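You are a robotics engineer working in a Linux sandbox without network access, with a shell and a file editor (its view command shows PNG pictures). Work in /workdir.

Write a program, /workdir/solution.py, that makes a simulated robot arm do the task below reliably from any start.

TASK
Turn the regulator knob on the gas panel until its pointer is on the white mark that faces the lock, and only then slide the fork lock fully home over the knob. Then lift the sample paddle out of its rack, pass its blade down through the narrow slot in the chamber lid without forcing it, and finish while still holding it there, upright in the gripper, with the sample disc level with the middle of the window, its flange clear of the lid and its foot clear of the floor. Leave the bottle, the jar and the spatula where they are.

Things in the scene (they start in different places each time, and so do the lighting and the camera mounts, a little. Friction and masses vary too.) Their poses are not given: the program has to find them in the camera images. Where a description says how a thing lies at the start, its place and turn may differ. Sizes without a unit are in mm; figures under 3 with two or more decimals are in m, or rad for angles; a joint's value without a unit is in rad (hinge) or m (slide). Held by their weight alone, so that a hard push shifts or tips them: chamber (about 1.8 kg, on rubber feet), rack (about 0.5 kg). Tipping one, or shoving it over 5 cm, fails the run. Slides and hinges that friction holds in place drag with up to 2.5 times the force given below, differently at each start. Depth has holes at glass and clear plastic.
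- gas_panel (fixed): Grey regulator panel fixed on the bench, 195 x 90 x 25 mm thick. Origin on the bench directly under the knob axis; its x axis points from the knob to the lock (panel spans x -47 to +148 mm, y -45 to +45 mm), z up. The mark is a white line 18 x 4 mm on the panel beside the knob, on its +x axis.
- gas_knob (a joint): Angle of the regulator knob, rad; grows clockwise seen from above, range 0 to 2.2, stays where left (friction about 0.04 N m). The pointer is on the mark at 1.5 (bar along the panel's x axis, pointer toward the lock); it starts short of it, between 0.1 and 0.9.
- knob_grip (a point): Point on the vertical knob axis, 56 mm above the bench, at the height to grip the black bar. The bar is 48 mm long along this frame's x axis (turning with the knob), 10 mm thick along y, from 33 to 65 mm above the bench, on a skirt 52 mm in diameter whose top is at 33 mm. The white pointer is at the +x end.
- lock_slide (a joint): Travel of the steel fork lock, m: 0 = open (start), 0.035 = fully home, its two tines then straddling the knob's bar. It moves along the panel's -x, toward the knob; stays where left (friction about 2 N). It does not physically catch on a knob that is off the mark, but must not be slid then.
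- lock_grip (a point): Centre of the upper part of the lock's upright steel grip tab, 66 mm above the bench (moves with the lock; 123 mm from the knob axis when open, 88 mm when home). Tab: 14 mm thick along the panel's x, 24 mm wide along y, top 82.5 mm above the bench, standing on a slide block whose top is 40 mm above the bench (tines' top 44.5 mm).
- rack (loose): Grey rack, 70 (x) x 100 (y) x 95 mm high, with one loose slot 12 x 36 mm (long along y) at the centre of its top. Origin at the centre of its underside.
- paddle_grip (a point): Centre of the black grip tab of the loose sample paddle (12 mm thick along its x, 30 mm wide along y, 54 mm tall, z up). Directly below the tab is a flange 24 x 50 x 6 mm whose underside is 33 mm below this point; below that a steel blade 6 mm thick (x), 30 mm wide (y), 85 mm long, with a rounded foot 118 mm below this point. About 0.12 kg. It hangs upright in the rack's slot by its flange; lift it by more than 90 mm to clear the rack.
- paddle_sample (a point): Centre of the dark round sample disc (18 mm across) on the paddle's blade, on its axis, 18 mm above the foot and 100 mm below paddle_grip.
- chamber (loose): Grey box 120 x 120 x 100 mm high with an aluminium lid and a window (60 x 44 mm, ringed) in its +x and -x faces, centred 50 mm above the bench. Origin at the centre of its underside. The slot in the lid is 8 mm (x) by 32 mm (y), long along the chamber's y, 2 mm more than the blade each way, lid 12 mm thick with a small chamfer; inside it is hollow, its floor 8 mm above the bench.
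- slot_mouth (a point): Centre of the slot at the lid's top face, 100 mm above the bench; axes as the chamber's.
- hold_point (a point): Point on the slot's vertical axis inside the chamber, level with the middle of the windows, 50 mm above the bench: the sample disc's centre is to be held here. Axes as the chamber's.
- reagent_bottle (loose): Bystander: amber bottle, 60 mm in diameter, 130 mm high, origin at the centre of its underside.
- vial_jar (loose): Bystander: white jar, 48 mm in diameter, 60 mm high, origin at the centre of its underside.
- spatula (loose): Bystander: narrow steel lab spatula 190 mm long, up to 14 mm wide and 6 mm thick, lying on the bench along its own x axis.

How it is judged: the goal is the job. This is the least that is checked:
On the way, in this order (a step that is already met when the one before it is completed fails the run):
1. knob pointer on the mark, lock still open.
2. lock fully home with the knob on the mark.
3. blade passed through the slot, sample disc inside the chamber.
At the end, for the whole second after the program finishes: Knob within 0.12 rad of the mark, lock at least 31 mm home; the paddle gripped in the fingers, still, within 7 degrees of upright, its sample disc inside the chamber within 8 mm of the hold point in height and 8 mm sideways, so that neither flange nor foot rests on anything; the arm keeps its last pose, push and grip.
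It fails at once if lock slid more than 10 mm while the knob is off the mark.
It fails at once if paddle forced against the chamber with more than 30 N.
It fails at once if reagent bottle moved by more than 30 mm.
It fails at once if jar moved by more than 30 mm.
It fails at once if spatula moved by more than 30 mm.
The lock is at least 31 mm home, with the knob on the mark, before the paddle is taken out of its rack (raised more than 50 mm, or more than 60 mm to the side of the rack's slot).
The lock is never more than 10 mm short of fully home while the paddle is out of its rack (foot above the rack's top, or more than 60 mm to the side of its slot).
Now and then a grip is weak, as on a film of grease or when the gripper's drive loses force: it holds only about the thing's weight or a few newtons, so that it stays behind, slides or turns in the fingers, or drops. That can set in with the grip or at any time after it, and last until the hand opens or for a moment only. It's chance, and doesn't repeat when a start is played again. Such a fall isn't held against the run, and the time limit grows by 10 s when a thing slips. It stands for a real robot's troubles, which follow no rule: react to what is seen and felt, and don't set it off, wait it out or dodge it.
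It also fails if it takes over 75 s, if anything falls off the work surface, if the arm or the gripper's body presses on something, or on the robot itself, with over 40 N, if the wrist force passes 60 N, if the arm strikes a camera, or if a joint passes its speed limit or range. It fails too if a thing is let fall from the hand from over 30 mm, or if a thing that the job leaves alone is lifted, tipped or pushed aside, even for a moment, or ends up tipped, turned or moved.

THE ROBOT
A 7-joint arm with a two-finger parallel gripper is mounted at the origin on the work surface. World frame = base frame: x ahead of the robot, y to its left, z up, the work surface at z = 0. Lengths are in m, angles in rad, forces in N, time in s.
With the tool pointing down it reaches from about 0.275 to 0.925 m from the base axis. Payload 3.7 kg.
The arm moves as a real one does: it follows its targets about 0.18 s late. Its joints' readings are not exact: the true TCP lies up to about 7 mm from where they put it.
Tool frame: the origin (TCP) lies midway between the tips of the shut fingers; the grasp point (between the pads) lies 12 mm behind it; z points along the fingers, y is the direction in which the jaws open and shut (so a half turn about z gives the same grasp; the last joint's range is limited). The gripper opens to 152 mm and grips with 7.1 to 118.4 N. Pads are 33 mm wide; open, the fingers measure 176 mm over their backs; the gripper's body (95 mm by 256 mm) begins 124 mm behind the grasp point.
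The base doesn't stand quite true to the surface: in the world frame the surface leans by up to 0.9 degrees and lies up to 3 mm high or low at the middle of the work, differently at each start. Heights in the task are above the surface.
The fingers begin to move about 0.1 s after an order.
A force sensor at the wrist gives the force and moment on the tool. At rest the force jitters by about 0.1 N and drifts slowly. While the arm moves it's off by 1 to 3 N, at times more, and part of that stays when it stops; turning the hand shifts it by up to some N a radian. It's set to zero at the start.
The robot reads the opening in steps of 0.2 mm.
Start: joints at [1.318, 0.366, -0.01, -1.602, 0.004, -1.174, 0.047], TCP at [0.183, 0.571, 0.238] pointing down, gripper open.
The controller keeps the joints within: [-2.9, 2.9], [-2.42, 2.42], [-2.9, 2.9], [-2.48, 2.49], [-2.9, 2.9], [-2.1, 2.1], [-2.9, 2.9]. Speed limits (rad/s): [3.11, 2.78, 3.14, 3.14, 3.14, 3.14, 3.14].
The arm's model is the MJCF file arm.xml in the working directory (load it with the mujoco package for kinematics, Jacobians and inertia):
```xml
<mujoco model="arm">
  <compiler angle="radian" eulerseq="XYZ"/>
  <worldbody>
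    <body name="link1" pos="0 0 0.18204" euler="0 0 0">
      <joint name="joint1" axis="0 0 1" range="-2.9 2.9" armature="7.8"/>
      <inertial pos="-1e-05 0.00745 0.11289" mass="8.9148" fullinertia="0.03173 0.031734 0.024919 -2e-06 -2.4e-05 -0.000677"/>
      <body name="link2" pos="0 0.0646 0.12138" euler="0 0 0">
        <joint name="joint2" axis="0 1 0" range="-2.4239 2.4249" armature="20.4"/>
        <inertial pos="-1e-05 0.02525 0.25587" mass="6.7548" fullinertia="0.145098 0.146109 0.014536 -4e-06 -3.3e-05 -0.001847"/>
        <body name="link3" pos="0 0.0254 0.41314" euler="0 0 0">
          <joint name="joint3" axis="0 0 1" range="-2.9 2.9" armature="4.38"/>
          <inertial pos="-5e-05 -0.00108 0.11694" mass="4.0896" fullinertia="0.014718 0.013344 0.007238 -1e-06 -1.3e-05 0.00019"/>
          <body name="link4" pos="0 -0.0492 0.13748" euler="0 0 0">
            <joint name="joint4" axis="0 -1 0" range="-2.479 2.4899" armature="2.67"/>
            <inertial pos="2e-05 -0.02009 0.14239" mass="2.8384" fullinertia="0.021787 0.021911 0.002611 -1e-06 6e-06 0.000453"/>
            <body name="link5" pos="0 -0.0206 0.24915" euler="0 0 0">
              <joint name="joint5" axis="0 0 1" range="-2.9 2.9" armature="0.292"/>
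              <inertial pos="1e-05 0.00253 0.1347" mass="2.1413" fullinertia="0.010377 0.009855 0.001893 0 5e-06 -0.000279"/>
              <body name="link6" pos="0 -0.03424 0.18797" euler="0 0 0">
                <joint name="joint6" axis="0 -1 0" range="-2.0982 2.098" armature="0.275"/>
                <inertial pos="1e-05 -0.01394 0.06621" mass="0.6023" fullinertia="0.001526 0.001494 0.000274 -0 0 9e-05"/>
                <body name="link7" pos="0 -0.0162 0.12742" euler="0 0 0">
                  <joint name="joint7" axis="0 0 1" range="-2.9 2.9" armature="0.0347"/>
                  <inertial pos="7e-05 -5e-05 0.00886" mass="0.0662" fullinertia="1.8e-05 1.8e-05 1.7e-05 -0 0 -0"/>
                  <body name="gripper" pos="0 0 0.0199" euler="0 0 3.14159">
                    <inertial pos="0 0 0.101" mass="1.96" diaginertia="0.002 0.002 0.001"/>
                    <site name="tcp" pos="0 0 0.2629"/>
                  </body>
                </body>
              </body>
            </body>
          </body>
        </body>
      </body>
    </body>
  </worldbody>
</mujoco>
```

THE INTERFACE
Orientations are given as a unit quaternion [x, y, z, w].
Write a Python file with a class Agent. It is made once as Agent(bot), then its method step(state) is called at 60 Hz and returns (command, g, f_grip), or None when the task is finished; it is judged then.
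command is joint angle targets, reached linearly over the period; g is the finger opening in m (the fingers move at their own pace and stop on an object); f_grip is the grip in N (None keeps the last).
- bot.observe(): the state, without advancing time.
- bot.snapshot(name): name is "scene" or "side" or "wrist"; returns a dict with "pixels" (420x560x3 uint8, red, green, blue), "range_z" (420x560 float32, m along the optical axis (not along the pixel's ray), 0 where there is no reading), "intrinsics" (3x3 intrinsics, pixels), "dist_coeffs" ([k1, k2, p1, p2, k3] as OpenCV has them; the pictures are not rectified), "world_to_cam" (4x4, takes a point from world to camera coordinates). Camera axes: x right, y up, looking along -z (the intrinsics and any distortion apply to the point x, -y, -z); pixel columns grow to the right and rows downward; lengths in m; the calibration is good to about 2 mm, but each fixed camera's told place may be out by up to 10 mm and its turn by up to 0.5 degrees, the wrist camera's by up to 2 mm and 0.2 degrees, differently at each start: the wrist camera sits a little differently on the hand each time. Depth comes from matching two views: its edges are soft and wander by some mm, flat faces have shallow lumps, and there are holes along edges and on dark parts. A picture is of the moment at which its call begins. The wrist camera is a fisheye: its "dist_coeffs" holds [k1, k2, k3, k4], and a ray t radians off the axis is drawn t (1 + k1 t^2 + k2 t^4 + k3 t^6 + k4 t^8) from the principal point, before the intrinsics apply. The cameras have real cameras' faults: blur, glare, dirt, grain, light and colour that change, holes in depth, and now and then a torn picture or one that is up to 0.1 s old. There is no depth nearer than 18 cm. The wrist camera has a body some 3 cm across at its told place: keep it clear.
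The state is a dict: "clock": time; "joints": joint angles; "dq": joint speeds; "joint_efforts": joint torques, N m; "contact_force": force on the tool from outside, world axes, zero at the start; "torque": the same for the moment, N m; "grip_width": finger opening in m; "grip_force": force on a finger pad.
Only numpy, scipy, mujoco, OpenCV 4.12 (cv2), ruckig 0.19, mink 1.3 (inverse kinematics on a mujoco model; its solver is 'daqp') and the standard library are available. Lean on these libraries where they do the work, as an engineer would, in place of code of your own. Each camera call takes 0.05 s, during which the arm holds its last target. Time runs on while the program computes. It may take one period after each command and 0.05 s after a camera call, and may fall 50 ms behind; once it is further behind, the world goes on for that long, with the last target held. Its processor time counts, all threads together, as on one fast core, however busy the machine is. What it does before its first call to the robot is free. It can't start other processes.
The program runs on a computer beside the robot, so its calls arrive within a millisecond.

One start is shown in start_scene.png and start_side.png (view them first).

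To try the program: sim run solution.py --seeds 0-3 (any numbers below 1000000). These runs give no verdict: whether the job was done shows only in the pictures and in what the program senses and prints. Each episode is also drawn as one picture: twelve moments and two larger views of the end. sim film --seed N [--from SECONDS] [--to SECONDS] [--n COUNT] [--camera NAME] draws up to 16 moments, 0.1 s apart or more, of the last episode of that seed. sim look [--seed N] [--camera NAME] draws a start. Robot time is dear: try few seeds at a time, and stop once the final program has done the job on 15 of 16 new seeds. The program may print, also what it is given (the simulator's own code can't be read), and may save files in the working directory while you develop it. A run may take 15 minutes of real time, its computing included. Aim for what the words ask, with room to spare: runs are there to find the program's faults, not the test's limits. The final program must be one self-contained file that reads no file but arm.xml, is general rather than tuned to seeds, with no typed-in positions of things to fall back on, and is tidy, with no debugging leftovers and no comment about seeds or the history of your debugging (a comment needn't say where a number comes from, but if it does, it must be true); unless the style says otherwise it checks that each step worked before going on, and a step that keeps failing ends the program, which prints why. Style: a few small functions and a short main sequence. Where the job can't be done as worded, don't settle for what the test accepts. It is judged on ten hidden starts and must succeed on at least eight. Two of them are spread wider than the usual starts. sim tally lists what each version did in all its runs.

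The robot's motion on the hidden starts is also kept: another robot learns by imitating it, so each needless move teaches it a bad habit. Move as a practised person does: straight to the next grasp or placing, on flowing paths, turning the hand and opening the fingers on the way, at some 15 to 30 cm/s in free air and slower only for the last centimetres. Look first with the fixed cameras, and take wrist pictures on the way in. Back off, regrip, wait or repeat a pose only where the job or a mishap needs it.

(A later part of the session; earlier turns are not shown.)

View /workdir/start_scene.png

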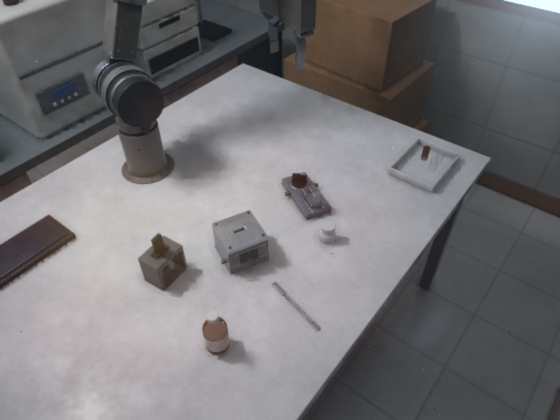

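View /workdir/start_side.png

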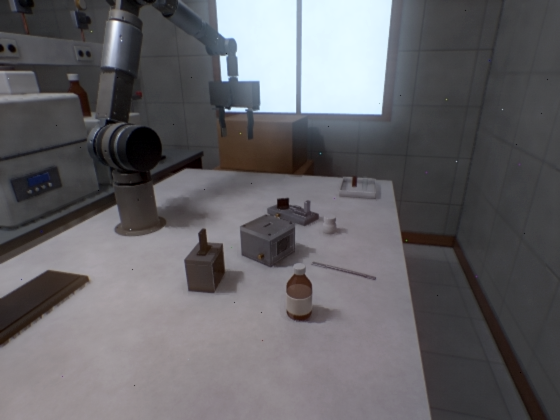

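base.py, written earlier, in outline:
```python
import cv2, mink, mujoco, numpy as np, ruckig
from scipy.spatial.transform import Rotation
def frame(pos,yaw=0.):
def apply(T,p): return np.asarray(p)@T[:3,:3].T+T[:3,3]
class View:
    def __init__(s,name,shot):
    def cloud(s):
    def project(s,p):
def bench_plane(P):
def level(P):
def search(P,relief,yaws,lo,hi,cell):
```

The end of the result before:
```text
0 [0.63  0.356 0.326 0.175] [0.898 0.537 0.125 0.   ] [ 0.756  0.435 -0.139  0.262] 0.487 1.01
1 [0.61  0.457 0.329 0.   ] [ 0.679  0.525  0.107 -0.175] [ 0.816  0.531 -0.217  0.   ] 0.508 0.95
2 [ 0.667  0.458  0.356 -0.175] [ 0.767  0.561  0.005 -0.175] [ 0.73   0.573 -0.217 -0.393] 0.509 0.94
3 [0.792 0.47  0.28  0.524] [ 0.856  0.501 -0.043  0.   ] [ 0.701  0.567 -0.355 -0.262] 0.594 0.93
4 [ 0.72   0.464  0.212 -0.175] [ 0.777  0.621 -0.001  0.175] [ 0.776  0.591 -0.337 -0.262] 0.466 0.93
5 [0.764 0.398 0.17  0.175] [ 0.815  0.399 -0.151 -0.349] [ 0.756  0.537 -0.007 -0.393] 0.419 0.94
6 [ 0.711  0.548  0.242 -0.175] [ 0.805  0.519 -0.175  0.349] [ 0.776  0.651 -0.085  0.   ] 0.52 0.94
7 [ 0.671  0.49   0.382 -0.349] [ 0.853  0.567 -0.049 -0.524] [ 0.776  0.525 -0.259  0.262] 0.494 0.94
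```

```bash
cd /workdir; cp base.py cap2.py; cat >> cap2.py <<'E'
import pickle,time
DOWN=np.diag([1.,-1,-1,1])
class Agent:
    def __init__(s,bot):
        s.bot=bot; s.model=mujoco.MjModel.from_xml_path('arm.xml'); s.cfg=mink.Configuration(s.model)
        s.task=mink.FrameTask('tcp','site',1.,1.); s.post=mink.PostureTask(s.model,[1e-4,1e-4,2e-2,1e-4,1e-4,1e-4,1e-4])
        s.otg=ruckig.Ruckig(4,DT); s.i=ruckig.InputParameter(4); s.o=ruckig.OutputParameter(4); s.g=.152; s.job=s.run(); s.log=[]; s.shots=[]
    def step(s,st):
        s.st=st
        if next(s.job,'end')=='end': return None
        s.otg.update(s.i,s.o); s.o.pass_to_input(s.i); p=s.i.current_position
        s.task.set_target(mink.SE3.from_matrix(frame(p[:3],p[3])@DOWN))
        for _ in range(2): s.cfg.integrate_inplace(mink.solve_ik(s.cfg,[s.task,s.post],DT,'daqp',damping=1e-8),DT)
        s.log.append((st,list(p),s.cfg.q.copy(),s.g))
        return s.cfg.q.copy(),s.g,30
    def go(s,p,yaw,tag):
        s.i.target_position=[*p,yaw]
        yield
        while np.abs(np.array(s.i.current_position)-s.i.target_position).max()>1e-6: yield
        for _ in range(22): yield
        if tag: s.shots.append((tag,s.bot.snapshot('wrist'),s.st))
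    def run(s):
        q=s.st['joints']; s.cfg.update(q); s.post.set_target(q); T=s.cfg.get_transform_frame_to_world('tcp','site').as_matrix()
        s.i.current_position=[*T[:3,3],np.arctan2(T[1,0],T[0,0])]; s.i.max_velocity=[.28]*3+[1.5]; s.i.max_acceleration=[.9]*3+[5]; s.i.max_jerk=[6]*3+[30]
        fx={n:s.bot.snapshot(n) for n in('scene','side')}
        s.shots.append(('start',s.bot.snapshot('wrist'),s.st))
        r=survey([View(n,fx[n]) for n in fx]); pa,ra,ch=[x[0][1:] for x in r]
        P=frame([*pa[:2],0],pa[2]); s.g=.06
        yield from s.go(apply(P,[0,0,.18]),pa[2]+1,'k0')
        yield from s.go(apply(P,[0,0,.10]),pa[2]+1,'k1')
        yield from s.go(apply(P,[.06,0,.11]),pa[2],'k2')
        yield from s.go(apply(P,[.06,0,.21]),pa[2],None)
        sg=1 if ra[2]+ch[2]<-.3 else -1
        y=ra[2]+sg*np.pi/2
        yield from s.go([*ra[:2],.19],y,'r')
        y=ch[2]+sg*np.pi/2; s.g=.012
        yield from s.go(apply(frame([*ch[:2],0],y),[-.05,0,.24]),y,'c')
        key=int(abs(fx['scene']['world_to_cam'][0,3])*1e5)
        pickle.dump(dict(shots=s.shots,log=s.log,coarse=(pa,ra,ch),fx=fx),open(f'/workdir/data/w_{key}.pkl','wb')); print(key)
E
sim run cap2.py --seeds 0-5
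cat > v3.py <<'E'
import pickle,glob,numpy as np,cv2
D=[pickle.load(open(f,'rb')) for f in sorted(glob.glob('data/w_*'))]
cv2.imwrite('a.png',np.vstack([np.hstack([s[1]['pixels'][70:320,110:500,::-1] for s in d['shots'][1:]]) for d in D]))
def dep(s):
    z=s['range_z']; m=np.median(z[z>0]); h=cv2.applyColorMap(np.clip((m-z+.03)/.22*255,0,255).astype(np.uint8),cv2.COLORMAP_TURBO); h[z==0]=0; return h
d=D[0]
cv2.imwrite('b.png',cv2.resize(np.vstack([np.hstack([s[1]['pixels'][130:300,170:470,::-1],dep(s[1])[130:300,170:470]]) for s in d['shots'][2:]]),None,fx=3,fy=3,interpolation=cv2.INTER_CUBIC))
E
python v3.py
```

View /workdir/a.png

View /workdir/b.png

```text
seed 0: ran (11.64 s, 0.81 s of it while the program computed)
  peaks (forces smoothed over 0.04 s; joint_speed as a share of its limit): {'wrist_N': 2.62, 'joint_speed': 0.44}
  printed:
    44580
seed 1: ran (11.77 s, 0.75 s of it while the program computed)
  peaks (forces smoothed over 0.04 s; joint_speed as a share of its limit): {'wrist_N': 2.54, 'joint_speed': 0.45}
  printed:
    47284
seed 2: ran (11.62 s, 0.43 s of it while the program computed)
  peaks (forces smoothed over 0.04 s; joint_speed as a share of its limit): {'wrist_N': 2.48, 'joint_speed': 0.51}
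  printed:
    47576
seed 3: ran (12.12 s, 0.69 s of it while the program computed)
  peaks (forces smoothed over 0.04 s; joint_speed as a share of its limit): {'wrist_N': 2.46, 'joint_speed': 0.47}
  printed:
    45527
seed 4: ran (11.82 s, 0.67 s of it while the program computed)
  peaks (forces smoothed over 0.04 s; joint_speed as a share of its limit): {'wrist_N': 2.44, 'joint_speed': 0.45}
  printed:
    41496
seed 5: ran (11.78 s, 0.7 s of it while the program computed)
  peaks (forces smoothed over 0.04 s; joint_speed as a share of its limit): {'wrist_N': 3.02, 'joint_speed': 0.47}
  printed:
    45328
seed 0 drawn, picture: /workdir/pics/film_14_0.png
seed 1 drawn, picture: /workdir/pics/film_14_1.png
seed 2 drawn, picture: /workdir/pics/film_14_2.png
seed 3 drawn, picture: /workdir/pics/film_14_3.png
seed 4 drawn, picture: /workdir/pics/film_14_4.png
seed 5 drawn, picture: /workdir/pics/film_14_5.png
6 run
```

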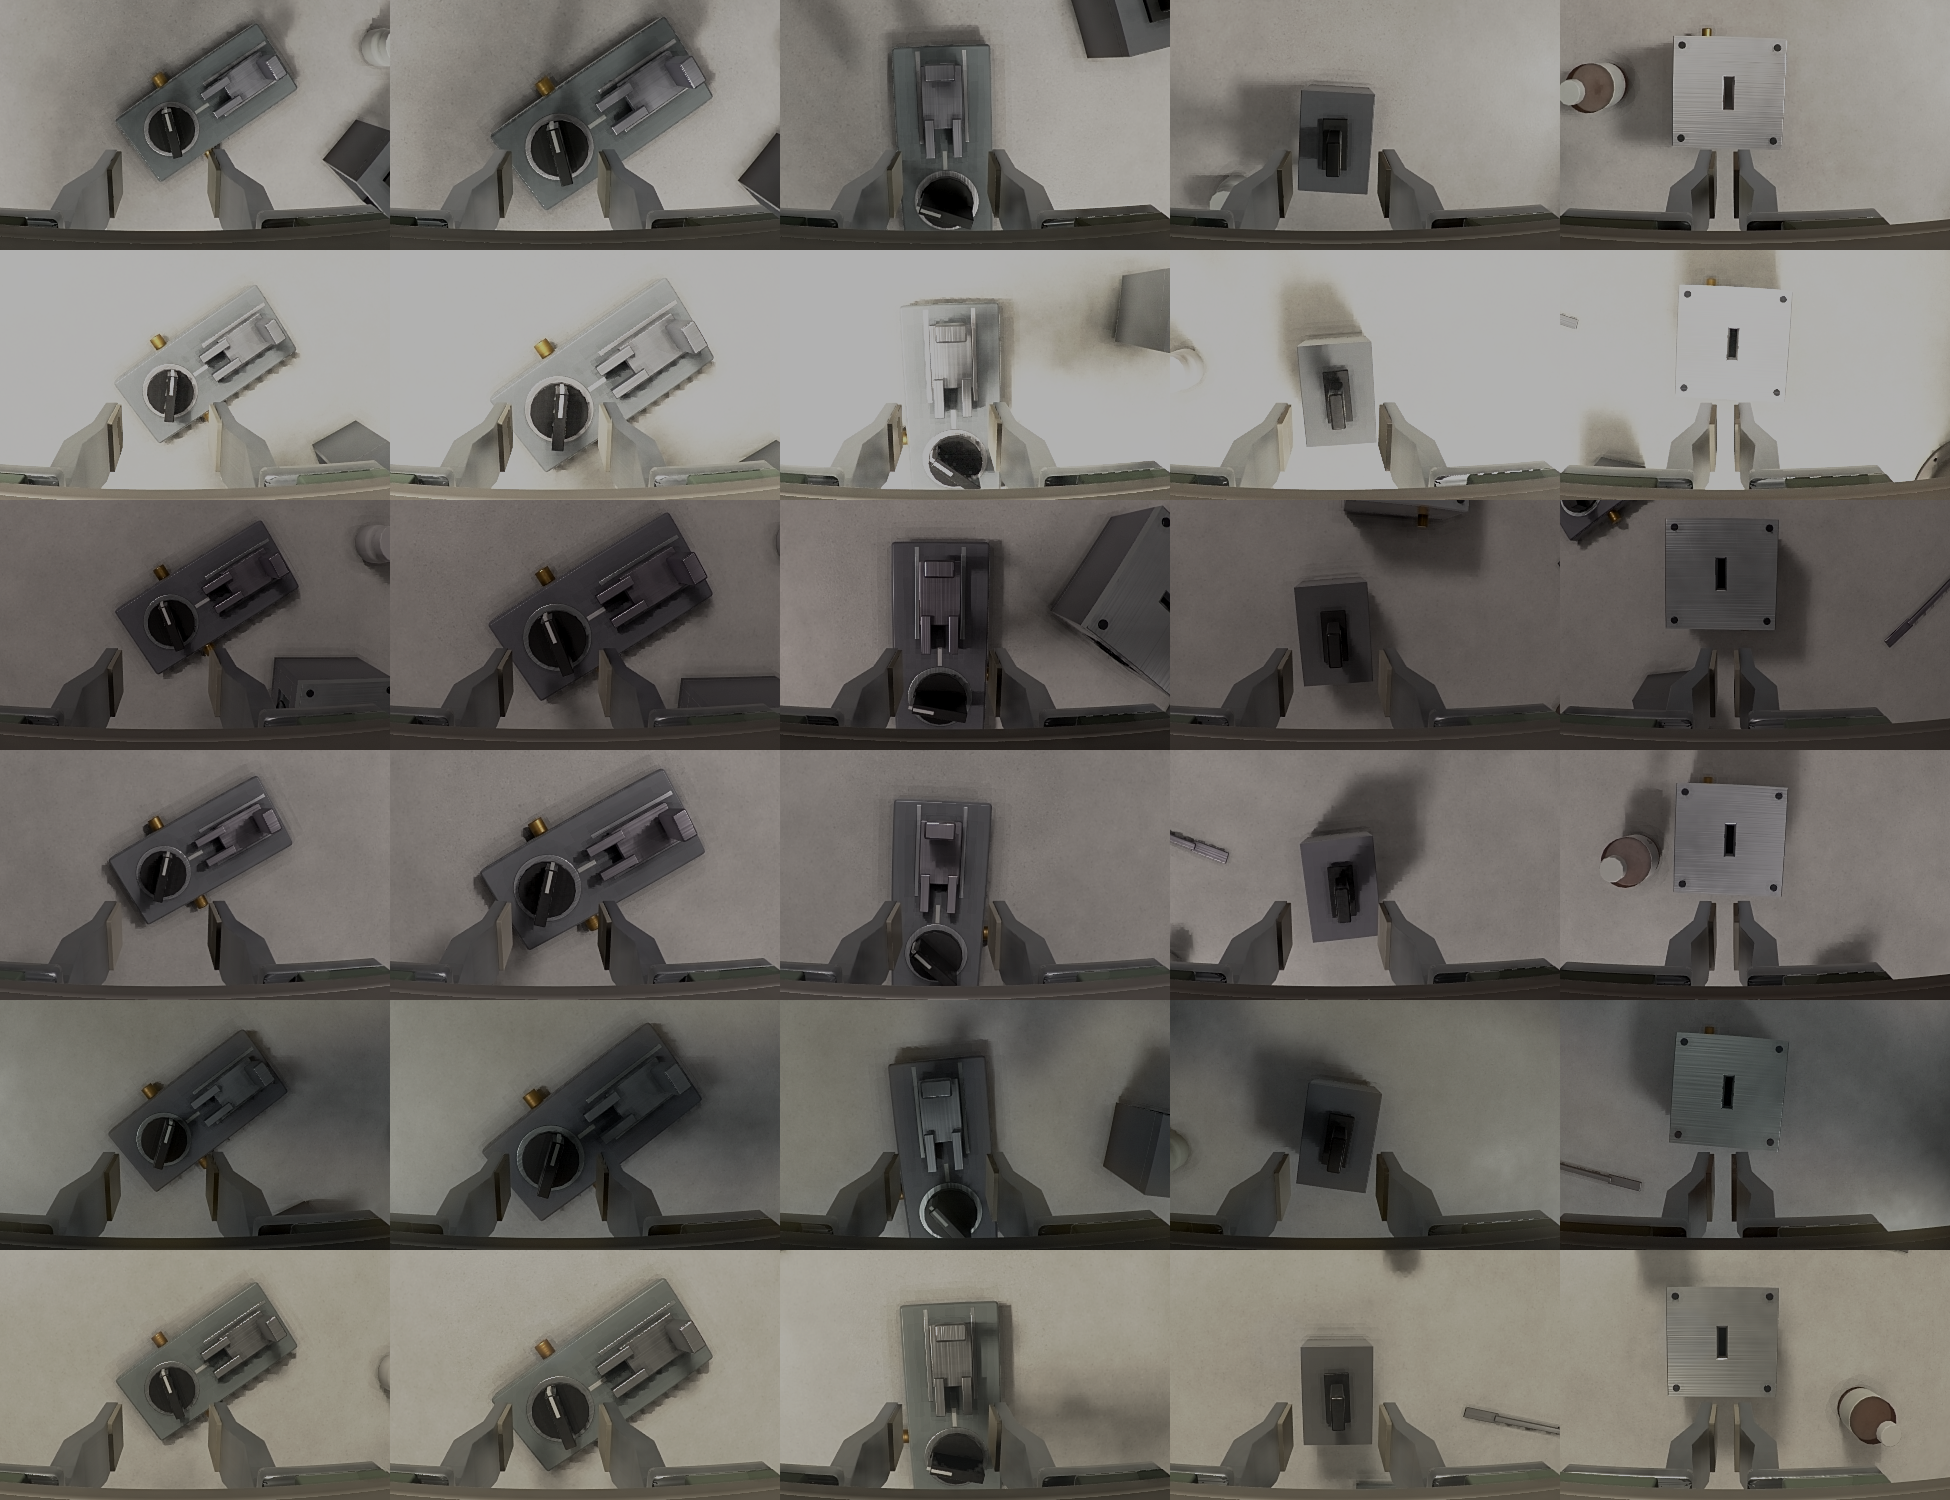

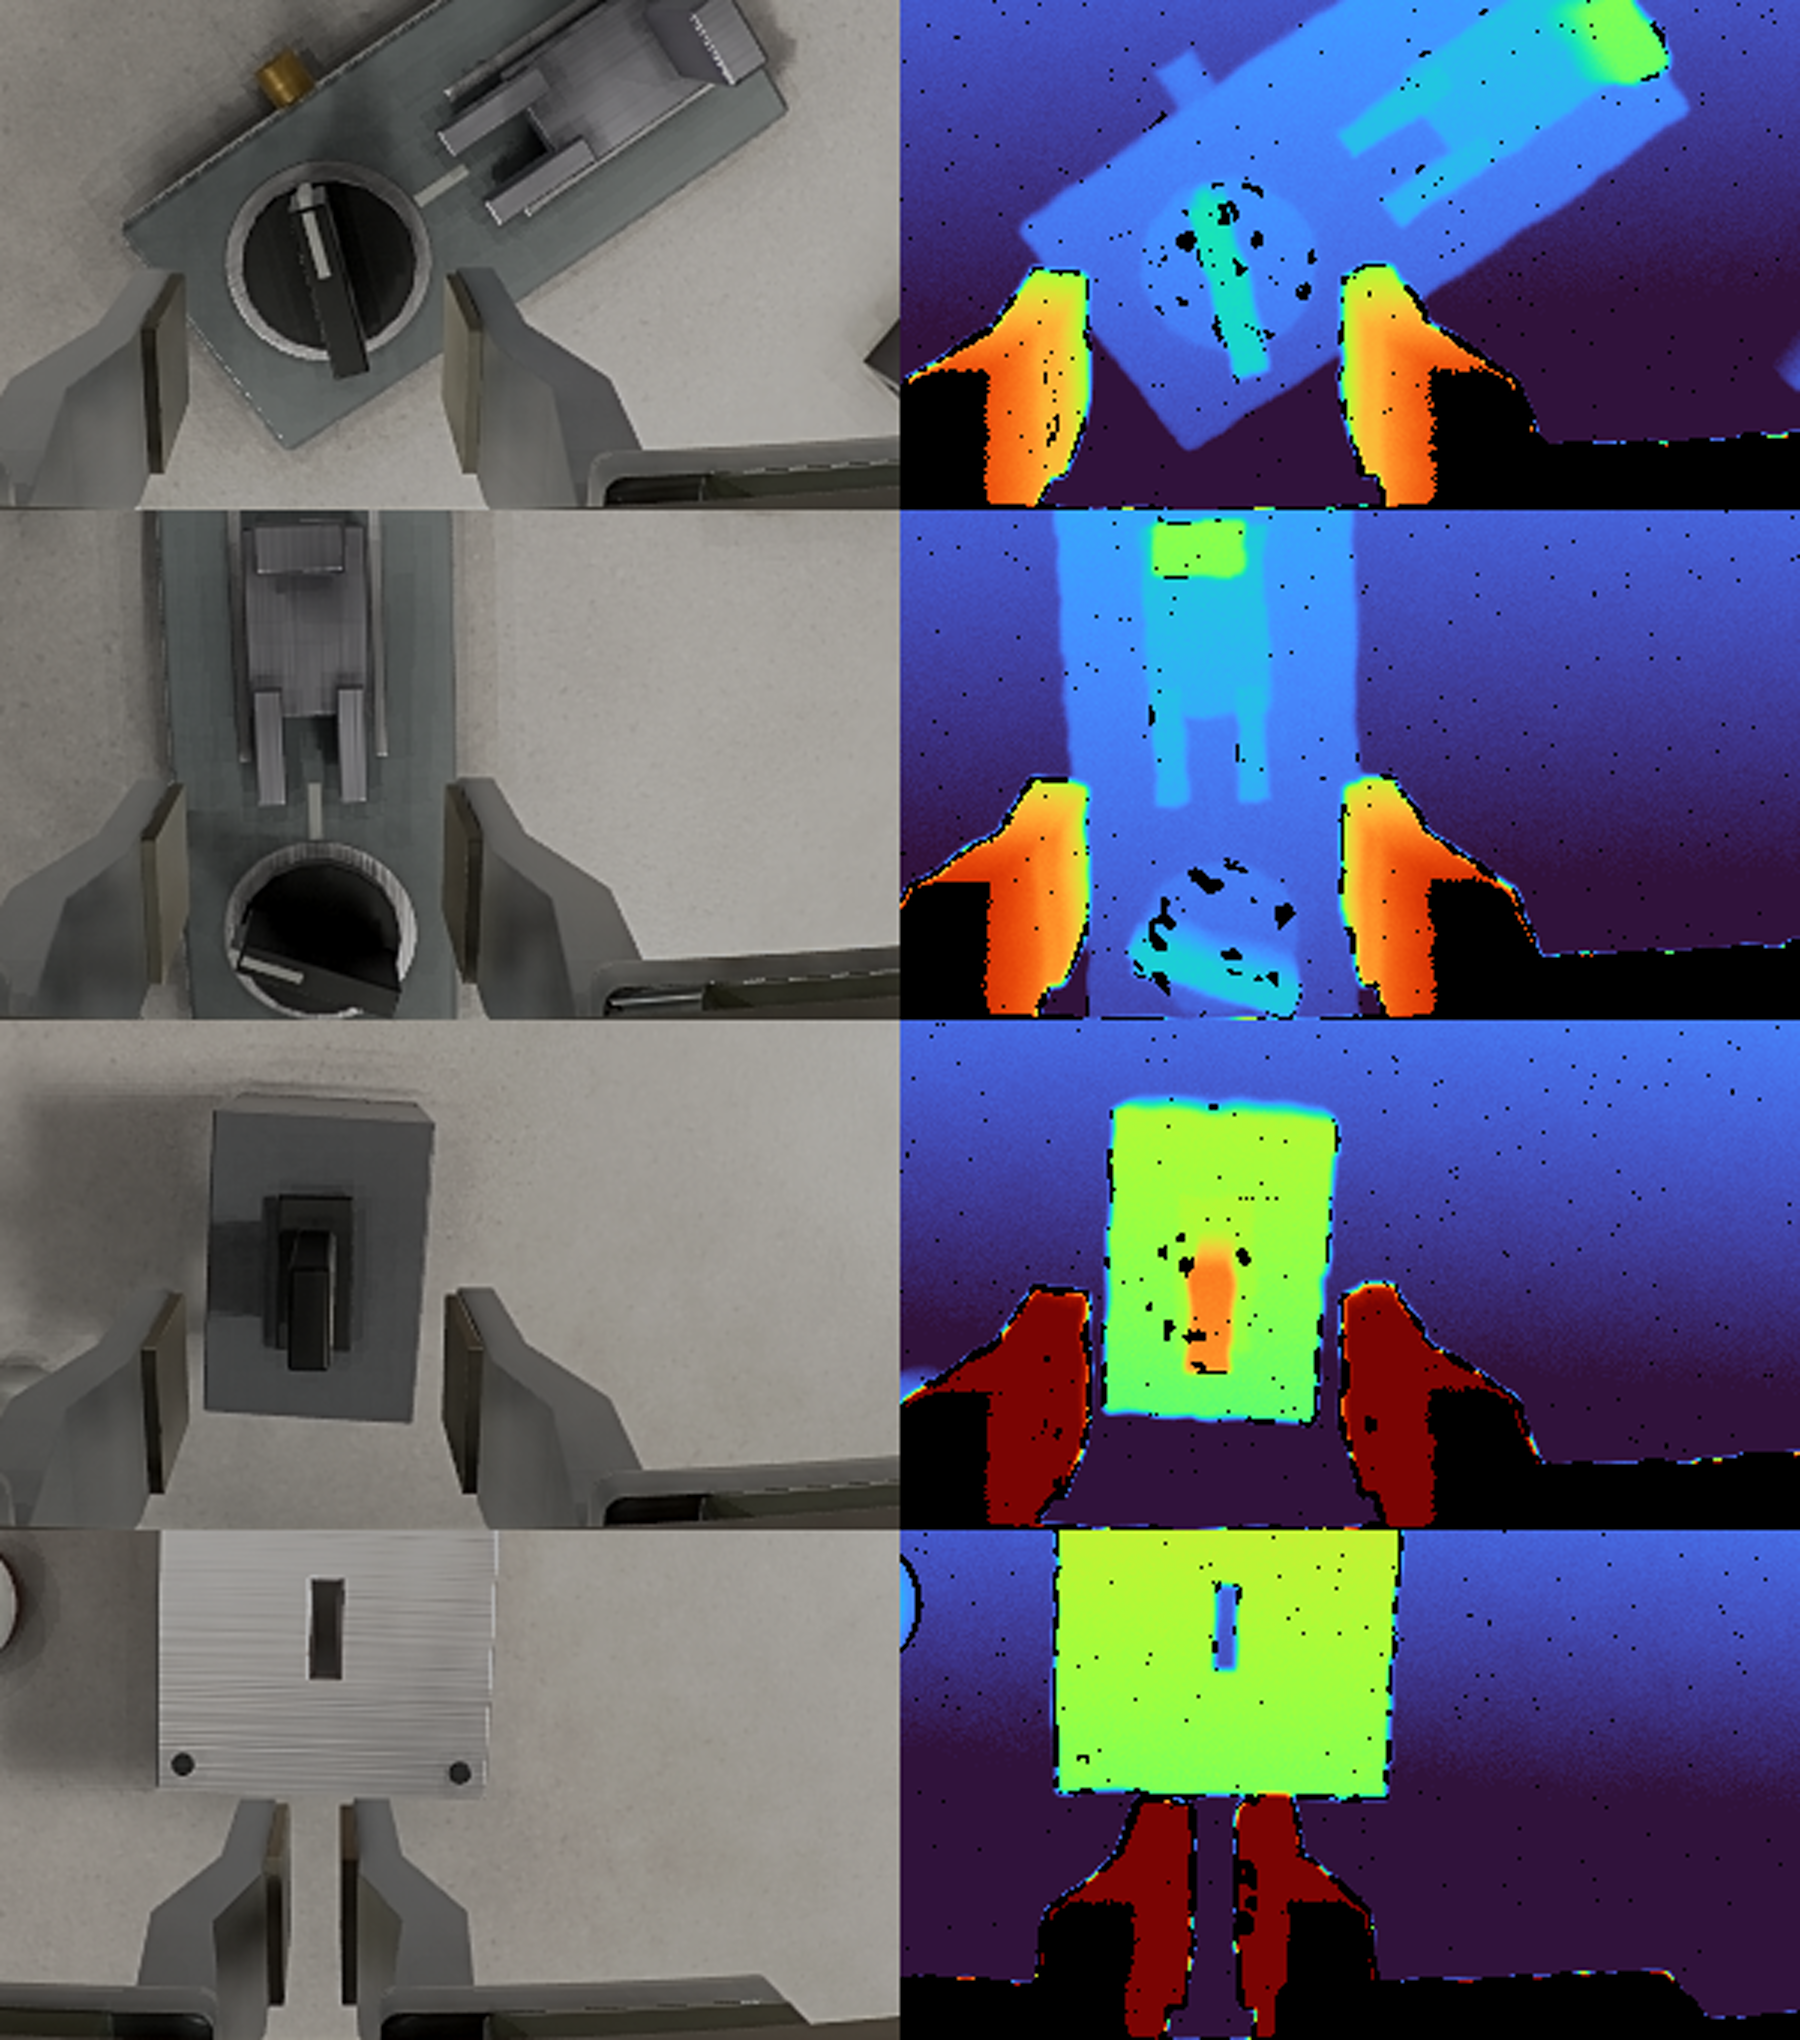

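```bash
cd /workdir; cat > t2.py <<'E'
from base import *
import pickle,glob
np.set_printoptions(precision=2,suppress=True,linewidth=200)
D=[pickle.load(open(f,'rb')) for f in sorted(glob.glob('data/w_*'))]
m=mujoco.MjModel.from_xml_path('arm.xml');dd=mujoco.MjData(m)
def fk(q):
    dd.qpos[:]=q;mujoco.mj_kinematics(m,dd);T=np.eye(4);T[:3,:3]=dd.site_xmat[0].reshape(3,3);T[:3,3]=dd.site_xpos[0];return T
def ortho(v,T,hx,hy,res):
    g=np.mgrid[hx:-hx-1e-9:-res,hy:-hy-1e-9:-res]; p=v.project(apply(T,np.dstack([g[0],g[1],0*g[0]]))).astype(np.float32)
    im=cv2.remap(v.rgb,p[...,0],p[...,1],cv2.INTER_CUBIC)[...,::-1]; return cv2.normalize(im.copy(),None,0,255,cv2.NORM_MINMAX)
if __name__=='__main__':
  rows=[]
  for d in D:
    print()
    row=[]
    for tag,s,st in d['shots']:
        v=View('wrist',s); P=v.cloud(); T=fk(st['joints']); P=P[np.hypot(*(P[:,:2]-T[:2,3]).T)<.25]; w=bench_plane(P); h=P[:,2]-P[:,:2]@w[:2]-w[2]
        e={'k':.025,'r':.095,'c':.1,'s':0}[tag[0]]
        print(tag,w[:2]*1e3,'z',round(1e3*(w@[*T[:2,3],1]),1),'h',round(1e3*np.median(h[abs(h-e)<.005]),1),'sd',round(1e3*h[abs(h)<.004].std(),2),(np.linalg.inv(T)@v.pose)[:3,3]*1e3,st['grip_width'],st['contact_force'])
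        if tag in('start','k0'):
            for sg in(1,-1):
                im=ortho(v,T@np.diag([1.,-1,-1,1])@frame([.0165,sg*st['grip_width']/2,0]),.015,.015,.000125); im[120,::4]=im[::4,120]=(0,0,255); row.append(im)
        if tag=='c':
            c=d['coarse'][2]; row.append(ortho(v,frame([*c[:2],.1+w@[*c[:2],1]],c[2]),.072,.072,.0006));row.append(ortho(v,frame([*c[:2],.1+w@[*c[:2],1]],c[2]),.03,.03,.00025))
        if tag=='r':
            c=d['coarse'][1]; row.append(ortho(v,frame([*c[:2],.155+w@[*c[:2],1]],c[2]),.03,.03,.00025))
        if tag=='k1':
            c=d['coarse'][0]; row.append(ortho(v,frame([*c[:2],.065+w@[*c[:2],1]],c[2]),.048,.048,.0004))
    rows.append(np.hstack(row))
  cv2.imwrite('a.png',np.vstack(rows))
  for st,p,q,g in D[0]['log'][60:330:5]:
    T=fk(st['joints']); print(round(st['clock'],2),np.array(p[:3])*1e3,(T[:3,3]-p[:3])*1e3,st['contact_force'],st['torque'],st['grip_width'])
  print([(round(l[0]['clock'],2),round(l[0]['grip_width'],3)) for l in D[0]['log'][:70:5]])
E
python t2.py
```

View /workdir/a.png

```text

start [-14.27  -7.79] z -2.0 h 0.0 sd 0.92 [  76.44    4.05 -242.94] 0.15249000000000001 [0. 0. 0.]
k0 [-16.29  -3.14] z -2.8 h 25.0 sd 0.88 [  76.44    4.05 -242.95] 0.06003 [0.02 0.72 0.3 ]
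k1 [-16.19  -3.25] z -2.6 h 25.0 sd 0.8 [  76.44    4.05 -242.94] 0.06003 [ 0.13  0.35 -0.27]
k2 [-15.09  -1.76] z -3.4 h 25.1 sd 0.8 [  76.44    4.06 -242.94] 0.06003 [0.32 0.47 0.07]
r [-12.91  -0.51] z -4.4 h 95.0 sd 0.91 [  76.45    4.05 -242.94] 0.06003 [ 0.4   0.65 -0.37]
c [-11.47   1.47] z -3.9 h 100.2 sd 0.94 [  76.43    4.08 -243.  ] 0.01196 [0.47 0.4  0.1 ]

start [-7.77  4.49] z 3.1 h 0.0 sd 0.91 [  76.44    4.05 -242.94] 0.15249000000000001 [0. 0. 0.]
k0 [-9.27  6.46] z 1.8 h 25.0 sd 0.88 [  76.45    4.05 -242.95] 0.06003 [ 0.17  0.14 -0.07]
k1 [-9.01  6.57] z 2.0 h 25.0 sd 0.79 [  76.44    4.05 -242.94] 0.06003 [-0.1  -0.04 -0.27]
k2 [-6.55  9.55] z 1.7 h 25.1 sd 0.8 [  76.44    4.05 -242.94] 0.06003 [ 0.28 -0.05 -0.23]
r [-2.39  8.75] z -0.4 h 94.9 sd 0.88 [  76.44    4.05 -242.94] 0.06003 [-0.25 -1.72 -0.24]
c [-1.97 12.02] z -1.6 h 100.1 sd 0.94 [  76.44    4.05 -242.94] 0.01196 [ 0.1  -1.68 -0.04]

start [-4.9   8.67] z 0.5 h 0.0 sd 0.92 [  76.45    4.05 -242.95] 0.15249000000000001 [0. 0. 0.]
k0 [-6.9  12.62] z -3.7 h 25.0 sd 0.88 [  76.41    4.   -243.12] 0.06003 [ 0.1  -0.21 -0.12]
k1 [-6.85 12.39] z -3.4 h 25.0 sd 0.8 [  76.44    4.05 -242.95] 0.06003 [-0.07 -0.26  0.34]
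k2 [-5.98 12.94] z -3.7 h 25.0 sd 0.81 [  76.45    4.05 -242.94] 0.06003 [ 0.74 -0.63  0.68]
r [-6.19 16.94] z -7.8 h 95.7 sd 0.89 [  76.45    4.05 -242.94] 0.06003 [-0.08  0.44  0.48]
c [-6.78 15.92] z -7.3 h 100.1 sd 0.96 [  76.45    4.04 -242.94] 0.01196 [0.06 0.27 0.04]

start [ 8.59 -0.39] z -10.9 h -0.0 sd 0.93 [  76.44    4.05 -242.95] 0.15249000000000001 [0. 0. 0.]
k0 [6.29 2.29] z -7.4 h 25.1 sd 0.88 [  76.26    3.38 -243.02] 0.06003 [-0.22 -0.11 -0.52]
k1 [6.37 2.  ] z -7.0 h 25.1 sd 0.8 [  76.44    4.05 -242.95] 0.06003 [-0.3   0.13 -0.29]
k2 [7.35 4.9 ] z -6.6 h 25.1 sd 0.8 [  76.44    4.04 -242.93] 0.06003 [ 0.1  -0.28  0.06]
r [12.03  6.7 ] z -8.1 h 95.1 sd 0.9 [  76.27    3.82 -243.15] 0.06003 [-0.2  -0.5  -0.38]
c [13.32  7.9 ] z -9.2 h 100.3 sd 0.95 [  76.42    4.2  -242.94] 0.01196 [-0.34 -0.23 -0.65]

start [-18.    -5.29] z -1.9 h 0.0 sd 0.91 [  76.44    4.05 -242.95] 0.15249000000000001 [0. 0. 0.]
k0 [-20.    -2.49] z -4.6 h 25.1 sd 0.87 [  76.39    4.01 -243.16] 0.06003 [-0.17  0.1   0.1 ]
k1 [-20.02  -2.63] z -4.2 h 25.1 sd 0.79 [  76.44    4.05 -242.94] 0.06003 [ 0.1   0.25 -0.31]
k2 [-18.81  -0.75] z -5.3 h 25.1 sd 0.8 [  76.44    4.05 -242.94] 0.06003 [-0.34  0.05 -0.08]
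r [-16.3   -0.35] z -5.0 h 95.2 sd 0.89 [  76.45    4.04 -242.94] 0.06003 [-0.84  0.91 -0.14]
c [-15.47   2.77] z -5.3 h 100.5 sd 0.96 [  76.45    4.05 -242.94] 0.01196 [-0.46  0.84 -0.17]

start [-0.65  6.16] z -3.0 h 0.0 sd 0.92 [  76.44    4.06 -242.94] 0.15249000000000001 [0. 0. 0.]
k0 [-2.5   8.29] z -4.1 h 25.1 sd 0.87 [  76.45    4.05 -242.94] 0.06003 [-0.27  0.    0.36]
k1 [-2.46  8.16] z -3.6 h 25.1 sd 0.79 [  76.45    4.04 -242.95] 0.06003 [ 0.18 -0.38  0.14]
k2 [-2.49  8.08] z -4.0 h 25.2 sd 0.79 [  76.45    4.05 -242.94] 0.06003 [-0.24 -0.43 -0.25]
r [-2.83 11.85] z -7.4 h 95.2 sd 0.9 [  76.5     4.3  -244.88] 0.06003 [ 0.52 -0.54 -0.36]
c [-1.43 14.86] z -10.8 h 100.4 sd 0.98 [  76.44    4.05 -242.94] 0.01196 [ 0.14 -0.42 -0.16]
1.82 [353.25 350.69 203.61] [-40.07  55.78   7.87] [ 1.23  1.24 -0.43] [ 0.    0.01 -0.  ] 0.06003
1.9 [370.37 327.36 200.58] [-40.04  55.87   7.88] [1.39 0.86 0.72] [0.01 0.   0.  ] 0.06003
1.98 [387.49 304.02 197.55] [-40.03  55.97   7.88] [0.98 0.64 1.36] [ 0.01 -0.01  0.  ] 0.06003
2.07 [404.62 280.69 194.52] [-40.02  56.06   7.89] [1.07 1.26 1.89] [ 0.01  0.   -0.  ] 0.06003
2.15 [421.74 257.66 191.49] [-39.99  55.85   7.92] [-0.89  2.32  0.01] [ 0.02 -0.01  0.  ] 0.06003
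2.23 [438.54 237.45 188.46] [-39.51  52.95   8.91] [ 0.14  0.49 -0.76] [-0.   -0.01  0.01] 0.06003
2.32 [452.52 222.93 185.43] [-36.03  45.14  11.37] [-0.24  1.97  1.76] [-0.01 -0.12 -0.  ] 0.06003
2.4 [460.79 214.65 182.4 ] [-29.55  32.12  11.81] [ 1.6  -1.29 -1.19] [-0.12 -0.1  -0.  ] 0.06003
2.48 [463.54 211.9  180.22] [-21.68  17.04   9.12] [ 0.39 -2.85 -0.49] [-0.24 -0.01 -0.  ] 0.06003
2.57 [463.76 211.68 180.  ] [-13.46   6.19   5.48] [ 0.49 -1.56 -1.2 ] [-0.19 -0.09 -0.01] 0.06003
2.65 [463.76 211.68 180.  ] [-7.44  1.43  3.1 ] [ 0.78 -0.97  0.61] [-0.1  -0.09 -0.01] 0.06003
2.73 [463.76 211.68 180.  ] [-4.08  0.23  1.72] [ 0.67  0.23 -0.01] [-0.02 -0.05 -0.  ] 0.06003
2.82 [463.76 211.68 180.  ] [-2.49  0.27  0.97] [0.37 0.32 0.09] [ 0.01 -0.03 -0.  ] 0.06003
2.9 [463.76 211.68 180.  ] [-1.7   0.56  0.58] [0.31 0.58 0.42] [ 0.01 -0.02 -0.  ] 0.06003
3.03 [463.76 211.68 179.7 ] [-1.03  0.73  0.56] [-0.09  0.36 -0.02] [ 0.01 -0.   -0.  ] 0.06003
3.12 [463.76 211.68 176.62] [-0.74  0.69  3.49] [-0.08  0.45  0.41] [ 0.01  0.01 -0.  ] 0.06003
3.2 [463.76 211.68 167.88] [-0.03  0.82 11.75] [ 0.16 -0.07  0.37] [-0.02  0.05  0.  ] 0.06003
3.28 [463.76 211.68 153.47] [ 2.71  2.06 24.46] [0.12 0.11 1.31] [-0.04  0.09  0.  ] 0.06003
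3.37 [463.76 211.68 136.33] [ 5.93  3.58 35.51] [2.17 1.5  3.12] [ 0.06 -0.11  0.  ] 0.06003
3.45 [463.76 211.68 119.92] [ 5.27  3.04 39.02] [ 1.99 -0.56  0.95] [-0.01  0.04  0.  ] 0.06003
3.53 [463.76 211.68 107.67] [ 4.84  2.64 35.65] [0.41 1.07 0.25] [ 0.    0.01 -0.  ] 0.06003
3.62 [463.76 211.68 101.52] [ 4.53  2.31 26.19] [ 0.75  1.67 -0.98] [ 0.01 -0.   -0.  ] 0.06003
3.7 [463.76 211.68 100.03] [ 3.98  1.87 14.86] [ 0.11  0.53 -1.  ] [ 0.01 -0.01 -0.01] 0.06003
3.78 [463.76 211.68 100.  ] [2.93 1.22 6.54] [ 0.23  0.73 -1.22] [ 0.02 -0.01  0.01] 0.06003
3.87 [463.76 211.68 100.  ] [1.9  0.64 2.66] [-0.11  0.31 -0.87] [0.01 0.02 0.  ] 0.06003
3.95 [463.76 211.68 100.  ] [1.54 0.44 1.55] [-0.11  0.35 -0.19] [0.01 0.01 0.01] 0.06003
4.03 [463.76 211.68 100.  ] [1.3  0.32 1.13] [ 0.16  0.3  -0.38] [0.01 0.   0.  ] 0.06003
4.12 [463.76 211.68 100.  ] [1.03 0.18 0.88] [ 0.13  0.35 -0.27] [0.01 0.01 0.01] 0.06003
4.25 [464.76 211.09 100.57] [-0.3   0.59  0.09] [ 0.23  0.24 -0.01] [ 0.01 -0.01  0.  ] 0.06003
4.33 [468.89 210.27 101.36] [-4.47  1.38 -0.72] [ 0.13  0.71 -0.08] [0.04 0.02 0.01] 0.06003
4.42 [474.19 209.44 102.15] [-9.46  1.28 -1.78] [-0.02  0.68  0.73] [0.07 0.01 0.01] 0.06003
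4.5 [479.5  208.62 102.94] [-13.56   0.31  -3.7 ] [ 0.07  0.28 -0.97] [ 0.01 -0.01  0.02] 0.06003
4.58 [484.81 207.79 103.73] [-14.88   0.06  -4.36] [-0.1   1.49 -1.23] [0.02 0.03 0.01] 0.06003
4.67 [490.12 206.97 104.53] [-15.1    0.08  -4.51] [ 0.81  1.09 -0.57] [0.02 0.   0.01] 0.06003
4.75 [495.43 206.14 105.32] [-15.17   0.07  -4.59] [ 1.33 -0.8   0.82] [ 0.01 -0.    0.01] 0.06003
4.83 [500.74 205.32 106.11] [-15.22   0.06  -4.63] [1.23 0.98 1.8 ] [ 0.02 -0.    0.  ] 0.06003
4.92 [506.05 204.49 106.9 ] [-15.22   0.04  -4.66] [0.25 1.43 0.47] [ 0.02 -0.01 -0.  ] 0.06003
5.0 [511.36 203.67 107.69] [-15.21   0.05  -4.68] [0.12 1.18 0.12] [ 0.03 -0.01 -0.01] 0.06003
5.08 [516.67 202.84 108.48] [-15.21   0.06  -4.69] [0.61 3.03 0.13] [ 0.03 -0.   -0.02] 0.06003
5.17 [521.27 202.02 109.27] [-14.49   0.05  -4.72] [ 0.73  1.15 -0.63] [ 0.02 -0.02 -0.02] 0.06003
5.25 [522.81 201.3  109.96] [-10.79  -0.04  -4.65] [ 1.42  0.43 -0.72] [ 0.01 -0.03 -0.02] 0.06003
5.33 [522.85 201.26 110.  ] [-6.53 -0.83 -4.08] [ 0.91 -0.01 -0.03] [ 0.02 -0.07 -0.02] 0.06003
5.42 [522.85 201.26 110.  ] [-4.18 -1.5  -3.4 ] [ 0.1   0.72 -0.48] [-0.01 -0.02 -0.02] 0.06003
5.5 [522.85 201.26 110.  ] [-2.52 -1.43 -2.25] [ 0.53  0.54 -0.14] [ 0.01 -0.02 -0.01] 0.06003
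5.58 [522.85 201.26 110.  ] [-1.32 -1.03 -1.27] [0.67 1.11 0.39] [ 0.03 -0.03 -0.  ] 0.06003
5.67 [522.85 201.26 110.  ] [-0.67 -0.73 -0.7 ] [0.32 0.47 0.07] [ 0.02 -0.02 -0.  ] 0.06003
5.8 [522.85 201.26 111.  ] [-0.16 -0.5  -1.23] [ 0.28  0.59 -0.04] [ 0.02 -0.   -0.01] 0.06003
5.88 [522.85 201.26 116.13] [-0.08 -0.46 -6.15] [ 0.03  0.62 -0.25] [ 0.02 -0.01 -0.01] 0.06003
5.97 [522.85 201.26 127.38] [ -0.47  -0.63 -16.81] [ 0.35  0.34 -0.88] [ 0.02 -0.02 -0.01] 0.06003
6.05 [522.85 201.26 144.3 ] [ -1.62  -1.13 -31.76] [ 0.79  0.82 -2.77] [ 0.02 -0.02 -0.01] 0.06003
6.13 [522.85 201.26 164.  ] [ -2.35  -1.39 -43.32] [ 0.18  0.63 -3.5 ] [ 0.02  0.   -0.  ] 0.06003
6.22 [522.85 201.26 183.  ] [ -1.78  -1.05 -47.11] [ 1.17  1.29 -1.14] [ 0.02 -0.03 -0.01] 0.06003
6.3 [522.85 201.26 197.88] [ -1.    -0.6  -43.57] [-0.63  0.19  0.16] [ 0.02 -0.02 -0.  ] 0.06003
6.38 [522.85 201.26 206.62] [ -0.33  -0.2  -33.96] [1.42 0.09 0.26] [ 0.02 -0.02 -0.01] 0.06003
[(0.0, 0.152), (0.9, 0.152), (0.98, 0.145), (1.07, 0.128), (1.15, 0.109), (1.23, 0.091), (1.32, 0.072), (1.4, 0.062), (1.48, 0.06), (1.57, 0.06), (1.65, 0.06), (1.73, 0.06), (1.82, 0.06), (1.9, 0.06)]
```

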